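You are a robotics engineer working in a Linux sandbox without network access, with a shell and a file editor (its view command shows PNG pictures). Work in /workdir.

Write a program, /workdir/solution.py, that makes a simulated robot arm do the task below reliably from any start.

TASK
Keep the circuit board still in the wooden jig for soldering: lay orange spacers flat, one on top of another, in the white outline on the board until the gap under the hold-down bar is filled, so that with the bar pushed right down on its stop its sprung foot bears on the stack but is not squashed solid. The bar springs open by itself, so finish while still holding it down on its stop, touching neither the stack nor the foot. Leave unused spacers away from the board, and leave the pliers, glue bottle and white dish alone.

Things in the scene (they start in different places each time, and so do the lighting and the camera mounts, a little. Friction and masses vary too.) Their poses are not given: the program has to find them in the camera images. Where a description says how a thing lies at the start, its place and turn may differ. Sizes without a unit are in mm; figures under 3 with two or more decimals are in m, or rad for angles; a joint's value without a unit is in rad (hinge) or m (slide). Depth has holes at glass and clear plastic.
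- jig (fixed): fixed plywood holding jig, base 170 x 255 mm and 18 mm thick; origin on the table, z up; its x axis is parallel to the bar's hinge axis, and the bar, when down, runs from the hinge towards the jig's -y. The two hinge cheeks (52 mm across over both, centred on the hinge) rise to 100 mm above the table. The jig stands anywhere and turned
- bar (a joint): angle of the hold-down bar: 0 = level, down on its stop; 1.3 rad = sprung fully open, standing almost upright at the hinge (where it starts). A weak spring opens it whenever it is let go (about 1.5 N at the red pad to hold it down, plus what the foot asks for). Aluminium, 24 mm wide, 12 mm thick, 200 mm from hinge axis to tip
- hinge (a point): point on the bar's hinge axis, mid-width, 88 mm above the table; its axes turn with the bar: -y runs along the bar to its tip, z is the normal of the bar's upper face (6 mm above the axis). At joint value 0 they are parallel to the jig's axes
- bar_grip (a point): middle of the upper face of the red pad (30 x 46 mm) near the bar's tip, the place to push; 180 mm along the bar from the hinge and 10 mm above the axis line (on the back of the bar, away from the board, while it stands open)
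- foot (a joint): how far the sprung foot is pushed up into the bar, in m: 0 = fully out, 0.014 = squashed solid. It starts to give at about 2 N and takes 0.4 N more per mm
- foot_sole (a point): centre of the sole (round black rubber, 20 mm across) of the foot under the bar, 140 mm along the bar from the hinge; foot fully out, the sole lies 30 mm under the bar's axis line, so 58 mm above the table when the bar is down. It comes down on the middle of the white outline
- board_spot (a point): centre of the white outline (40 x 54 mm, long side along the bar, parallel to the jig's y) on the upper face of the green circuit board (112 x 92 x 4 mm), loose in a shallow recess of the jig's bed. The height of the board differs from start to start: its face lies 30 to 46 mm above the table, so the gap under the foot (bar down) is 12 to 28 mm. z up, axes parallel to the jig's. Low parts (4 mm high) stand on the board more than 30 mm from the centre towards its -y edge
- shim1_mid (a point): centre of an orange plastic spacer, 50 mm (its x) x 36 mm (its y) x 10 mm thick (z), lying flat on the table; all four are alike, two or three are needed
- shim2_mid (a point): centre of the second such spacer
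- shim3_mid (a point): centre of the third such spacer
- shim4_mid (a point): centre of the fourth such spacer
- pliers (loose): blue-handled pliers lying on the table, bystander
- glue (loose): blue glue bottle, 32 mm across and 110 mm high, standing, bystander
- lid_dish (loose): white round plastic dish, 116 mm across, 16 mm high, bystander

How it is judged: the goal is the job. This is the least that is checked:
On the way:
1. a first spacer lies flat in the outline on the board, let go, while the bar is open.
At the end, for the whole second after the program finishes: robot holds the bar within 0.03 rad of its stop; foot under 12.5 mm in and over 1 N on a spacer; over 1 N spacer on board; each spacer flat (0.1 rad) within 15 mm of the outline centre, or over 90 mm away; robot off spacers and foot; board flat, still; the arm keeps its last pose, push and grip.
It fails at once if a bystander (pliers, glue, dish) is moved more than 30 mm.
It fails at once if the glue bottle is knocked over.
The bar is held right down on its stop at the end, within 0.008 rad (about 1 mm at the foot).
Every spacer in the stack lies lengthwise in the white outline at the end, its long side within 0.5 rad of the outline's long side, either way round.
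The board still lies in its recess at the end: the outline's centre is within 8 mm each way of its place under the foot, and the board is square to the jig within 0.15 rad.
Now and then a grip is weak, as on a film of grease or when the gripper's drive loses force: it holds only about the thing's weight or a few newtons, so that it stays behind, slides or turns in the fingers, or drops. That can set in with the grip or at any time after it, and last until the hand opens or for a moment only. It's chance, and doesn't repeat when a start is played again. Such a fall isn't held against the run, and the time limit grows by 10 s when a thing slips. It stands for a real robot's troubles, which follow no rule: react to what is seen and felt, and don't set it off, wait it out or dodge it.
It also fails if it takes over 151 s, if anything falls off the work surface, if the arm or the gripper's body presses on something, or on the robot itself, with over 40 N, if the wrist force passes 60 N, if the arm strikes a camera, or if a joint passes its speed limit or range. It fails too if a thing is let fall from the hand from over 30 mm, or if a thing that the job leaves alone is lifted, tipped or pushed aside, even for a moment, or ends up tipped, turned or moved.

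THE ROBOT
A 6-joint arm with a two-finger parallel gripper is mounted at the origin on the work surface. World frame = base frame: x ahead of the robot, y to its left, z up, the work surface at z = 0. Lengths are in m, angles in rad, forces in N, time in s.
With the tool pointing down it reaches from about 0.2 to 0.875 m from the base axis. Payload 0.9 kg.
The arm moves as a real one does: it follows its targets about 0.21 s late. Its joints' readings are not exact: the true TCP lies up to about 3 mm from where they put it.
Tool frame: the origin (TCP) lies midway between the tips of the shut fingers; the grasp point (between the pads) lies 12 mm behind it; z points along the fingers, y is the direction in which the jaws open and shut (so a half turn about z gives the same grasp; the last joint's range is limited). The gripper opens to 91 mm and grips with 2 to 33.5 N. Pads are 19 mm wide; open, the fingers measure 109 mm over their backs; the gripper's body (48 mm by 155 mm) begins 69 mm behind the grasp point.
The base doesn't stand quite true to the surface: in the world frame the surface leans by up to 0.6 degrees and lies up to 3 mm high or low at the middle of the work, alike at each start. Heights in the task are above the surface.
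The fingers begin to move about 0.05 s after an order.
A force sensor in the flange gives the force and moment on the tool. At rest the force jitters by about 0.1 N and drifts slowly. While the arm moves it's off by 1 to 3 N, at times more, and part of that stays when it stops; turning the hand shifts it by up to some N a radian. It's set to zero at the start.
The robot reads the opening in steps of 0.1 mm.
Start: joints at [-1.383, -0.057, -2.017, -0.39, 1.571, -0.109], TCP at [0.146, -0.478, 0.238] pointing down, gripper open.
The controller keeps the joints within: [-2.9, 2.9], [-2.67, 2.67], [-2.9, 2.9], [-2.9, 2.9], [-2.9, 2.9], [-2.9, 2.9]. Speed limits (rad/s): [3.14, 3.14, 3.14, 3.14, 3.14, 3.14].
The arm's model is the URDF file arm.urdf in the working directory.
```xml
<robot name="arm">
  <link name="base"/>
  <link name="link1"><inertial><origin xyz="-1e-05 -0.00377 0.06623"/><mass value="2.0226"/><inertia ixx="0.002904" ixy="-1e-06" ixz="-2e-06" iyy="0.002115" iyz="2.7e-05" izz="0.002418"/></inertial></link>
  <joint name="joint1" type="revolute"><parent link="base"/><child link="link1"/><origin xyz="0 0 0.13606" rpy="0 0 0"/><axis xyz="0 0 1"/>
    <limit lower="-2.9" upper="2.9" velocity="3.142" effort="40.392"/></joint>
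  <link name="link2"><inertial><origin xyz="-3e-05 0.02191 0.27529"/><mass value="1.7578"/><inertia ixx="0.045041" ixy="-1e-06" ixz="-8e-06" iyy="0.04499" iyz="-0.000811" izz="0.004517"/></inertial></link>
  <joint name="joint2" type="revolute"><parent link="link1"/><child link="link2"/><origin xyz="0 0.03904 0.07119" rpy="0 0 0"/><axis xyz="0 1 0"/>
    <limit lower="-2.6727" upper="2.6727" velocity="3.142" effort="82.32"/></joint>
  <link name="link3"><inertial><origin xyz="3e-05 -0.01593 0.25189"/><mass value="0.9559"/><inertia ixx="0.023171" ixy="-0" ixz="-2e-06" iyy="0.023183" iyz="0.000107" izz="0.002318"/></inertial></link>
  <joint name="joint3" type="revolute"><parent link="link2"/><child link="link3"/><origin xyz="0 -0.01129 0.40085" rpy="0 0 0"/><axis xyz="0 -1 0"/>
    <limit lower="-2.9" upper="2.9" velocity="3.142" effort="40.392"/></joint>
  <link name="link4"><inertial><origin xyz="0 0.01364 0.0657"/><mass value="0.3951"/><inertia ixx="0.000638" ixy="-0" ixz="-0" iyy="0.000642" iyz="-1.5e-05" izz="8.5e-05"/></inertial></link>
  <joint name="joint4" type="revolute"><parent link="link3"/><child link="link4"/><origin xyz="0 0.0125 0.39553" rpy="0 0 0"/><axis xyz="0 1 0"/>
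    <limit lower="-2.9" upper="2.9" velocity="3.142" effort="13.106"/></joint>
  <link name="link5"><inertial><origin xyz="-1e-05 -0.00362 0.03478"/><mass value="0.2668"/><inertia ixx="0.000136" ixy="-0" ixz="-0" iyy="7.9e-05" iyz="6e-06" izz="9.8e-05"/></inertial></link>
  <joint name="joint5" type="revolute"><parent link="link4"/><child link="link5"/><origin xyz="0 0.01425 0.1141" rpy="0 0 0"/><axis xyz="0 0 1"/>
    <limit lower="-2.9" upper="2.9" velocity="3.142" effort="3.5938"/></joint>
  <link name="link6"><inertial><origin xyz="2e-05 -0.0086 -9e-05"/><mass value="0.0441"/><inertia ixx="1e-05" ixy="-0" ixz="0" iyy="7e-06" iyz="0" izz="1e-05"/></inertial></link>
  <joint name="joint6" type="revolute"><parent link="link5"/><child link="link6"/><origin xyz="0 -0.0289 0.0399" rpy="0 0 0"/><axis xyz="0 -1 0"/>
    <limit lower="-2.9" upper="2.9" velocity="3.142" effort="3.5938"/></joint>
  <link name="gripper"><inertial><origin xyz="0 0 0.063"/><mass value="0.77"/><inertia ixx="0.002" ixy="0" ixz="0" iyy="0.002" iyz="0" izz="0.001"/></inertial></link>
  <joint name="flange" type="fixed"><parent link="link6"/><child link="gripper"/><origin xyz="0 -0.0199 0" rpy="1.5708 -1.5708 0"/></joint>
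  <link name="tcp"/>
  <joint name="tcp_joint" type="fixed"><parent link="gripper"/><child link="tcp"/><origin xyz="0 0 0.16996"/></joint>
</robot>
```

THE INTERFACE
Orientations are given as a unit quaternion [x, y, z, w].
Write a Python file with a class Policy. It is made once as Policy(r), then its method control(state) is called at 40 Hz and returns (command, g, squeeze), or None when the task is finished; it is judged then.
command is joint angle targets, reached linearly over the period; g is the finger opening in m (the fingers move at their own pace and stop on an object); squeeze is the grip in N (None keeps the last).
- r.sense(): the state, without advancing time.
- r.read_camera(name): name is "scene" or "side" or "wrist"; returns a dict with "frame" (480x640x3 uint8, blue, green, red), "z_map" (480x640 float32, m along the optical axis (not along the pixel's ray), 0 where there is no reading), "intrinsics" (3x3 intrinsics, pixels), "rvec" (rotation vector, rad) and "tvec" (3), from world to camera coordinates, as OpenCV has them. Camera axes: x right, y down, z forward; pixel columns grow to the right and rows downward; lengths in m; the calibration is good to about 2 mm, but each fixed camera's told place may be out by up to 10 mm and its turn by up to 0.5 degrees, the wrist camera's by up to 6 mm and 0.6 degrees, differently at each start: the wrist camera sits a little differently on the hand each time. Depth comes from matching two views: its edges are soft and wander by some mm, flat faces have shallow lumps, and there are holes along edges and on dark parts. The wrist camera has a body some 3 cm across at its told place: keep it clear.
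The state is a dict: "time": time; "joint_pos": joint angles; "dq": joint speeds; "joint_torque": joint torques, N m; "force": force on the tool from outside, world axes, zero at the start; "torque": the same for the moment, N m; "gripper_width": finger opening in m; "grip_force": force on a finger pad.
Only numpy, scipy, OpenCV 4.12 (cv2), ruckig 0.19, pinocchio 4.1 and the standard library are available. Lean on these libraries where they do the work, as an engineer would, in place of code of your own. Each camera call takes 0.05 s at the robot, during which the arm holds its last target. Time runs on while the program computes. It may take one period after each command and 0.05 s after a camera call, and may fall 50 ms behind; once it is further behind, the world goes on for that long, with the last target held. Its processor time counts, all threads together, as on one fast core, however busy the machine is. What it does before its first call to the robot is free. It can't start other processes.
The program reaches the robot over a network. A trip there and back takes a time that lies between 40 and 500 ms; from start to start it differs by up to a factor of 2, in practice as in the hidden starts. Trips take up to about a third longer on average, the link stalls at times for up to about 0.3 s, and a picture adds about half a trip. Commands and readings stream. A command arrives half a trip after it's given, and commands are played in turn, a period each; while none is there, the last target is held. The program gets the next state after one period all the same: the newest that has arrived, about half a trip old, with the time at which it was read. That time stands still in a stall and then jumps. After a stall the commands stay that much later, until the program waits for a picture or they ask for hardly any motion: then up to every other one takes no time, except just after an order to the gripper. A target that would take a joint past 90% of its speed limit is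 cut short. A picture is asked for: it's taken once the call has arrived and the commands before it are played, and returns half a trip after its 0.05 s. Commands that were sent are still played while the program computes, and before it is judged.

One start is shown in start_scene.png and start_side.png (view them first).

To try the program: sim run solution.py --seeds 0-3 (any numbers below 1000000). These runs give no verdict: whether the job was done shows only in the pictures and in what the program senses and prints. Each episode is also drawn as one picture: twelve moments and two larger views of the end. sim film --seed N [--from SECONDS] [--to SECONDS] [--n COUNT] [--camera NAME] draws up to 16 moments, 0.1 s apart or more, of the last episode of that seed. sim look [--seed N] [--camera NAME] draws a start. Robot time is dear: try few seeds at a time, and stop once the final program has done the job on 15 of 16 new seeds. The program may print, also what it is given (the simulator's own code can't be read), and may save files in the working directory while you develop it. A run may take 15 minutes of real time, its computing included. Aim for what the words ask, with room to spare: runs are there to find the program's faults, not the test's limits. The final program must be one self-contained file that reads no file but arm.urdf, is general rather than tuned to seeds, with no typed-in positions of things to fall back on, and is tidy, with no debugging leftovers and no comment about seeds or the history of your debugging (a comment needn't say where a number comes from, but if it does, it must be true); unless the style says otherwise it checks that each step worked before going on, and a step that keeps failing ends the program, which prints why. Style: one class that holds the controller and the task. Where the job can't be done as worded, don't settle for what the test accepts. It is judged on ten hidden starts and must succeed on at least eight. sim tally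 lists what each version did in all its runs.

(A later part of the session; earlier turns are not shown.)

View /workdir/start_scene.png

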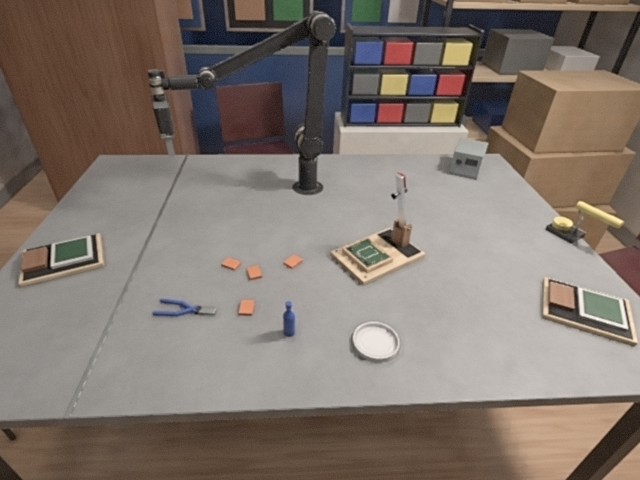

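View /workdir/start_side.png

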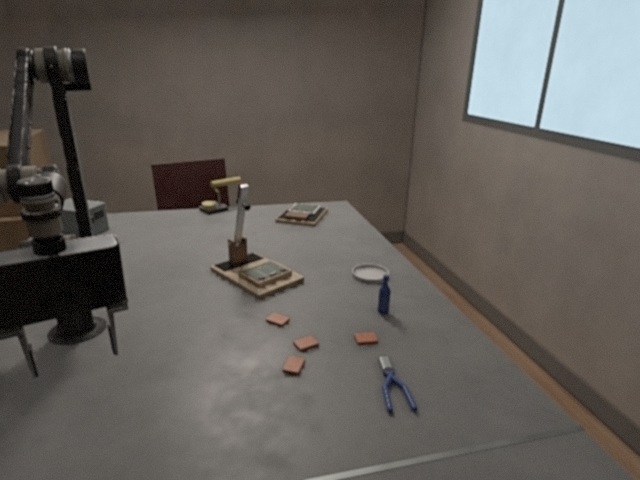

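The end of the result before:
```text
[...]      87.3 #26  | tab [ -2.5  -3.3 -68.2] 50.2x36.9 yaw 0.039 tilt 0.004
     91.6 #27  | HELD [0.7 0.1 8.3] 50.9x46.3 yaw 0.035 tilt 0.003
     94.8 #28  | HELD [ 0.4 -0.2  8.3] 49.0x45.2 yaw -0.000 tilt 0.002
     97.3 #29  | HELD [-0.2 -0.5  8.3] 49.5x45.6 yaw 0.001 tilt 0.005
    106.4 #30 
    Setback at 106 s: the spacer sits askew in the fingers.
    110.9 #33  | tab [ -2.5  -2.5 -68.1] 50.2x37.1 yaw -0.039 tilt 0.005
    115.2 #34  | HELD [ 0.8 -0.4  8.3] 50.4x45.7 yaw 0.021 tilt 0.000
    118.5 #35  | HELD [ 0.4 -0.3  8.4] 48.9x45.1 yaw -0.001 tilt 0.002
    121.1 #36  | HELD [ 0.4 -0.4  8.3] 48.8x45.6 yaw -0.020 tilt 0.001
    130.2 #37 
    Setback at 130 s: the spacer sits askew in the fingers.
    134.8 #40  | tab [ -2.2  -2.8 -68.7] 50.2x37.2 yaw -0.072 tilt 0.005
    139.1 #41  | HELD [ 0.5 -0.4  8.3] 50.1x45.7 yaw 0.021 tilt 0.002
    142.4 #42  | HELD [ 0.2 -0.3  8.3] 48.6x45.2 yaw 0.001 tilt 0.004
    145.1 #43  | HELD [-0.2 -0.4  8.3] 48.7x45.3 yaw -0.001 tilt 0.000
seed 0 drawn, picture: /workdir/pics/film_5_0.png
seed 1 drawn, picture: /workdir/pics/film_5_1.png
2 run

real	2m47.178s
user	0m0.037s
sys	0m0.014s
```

```bash
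cd /workdir; sim film --seed 1 --from 20.5 --to 24 --n 2 --camera wrist | tee o.txt; cp $(grep -o '/workdir.*png' o.txt) m.png
```

View /workdir/m.png

```text
picture: /workdir/pics/part_0_1.png
```

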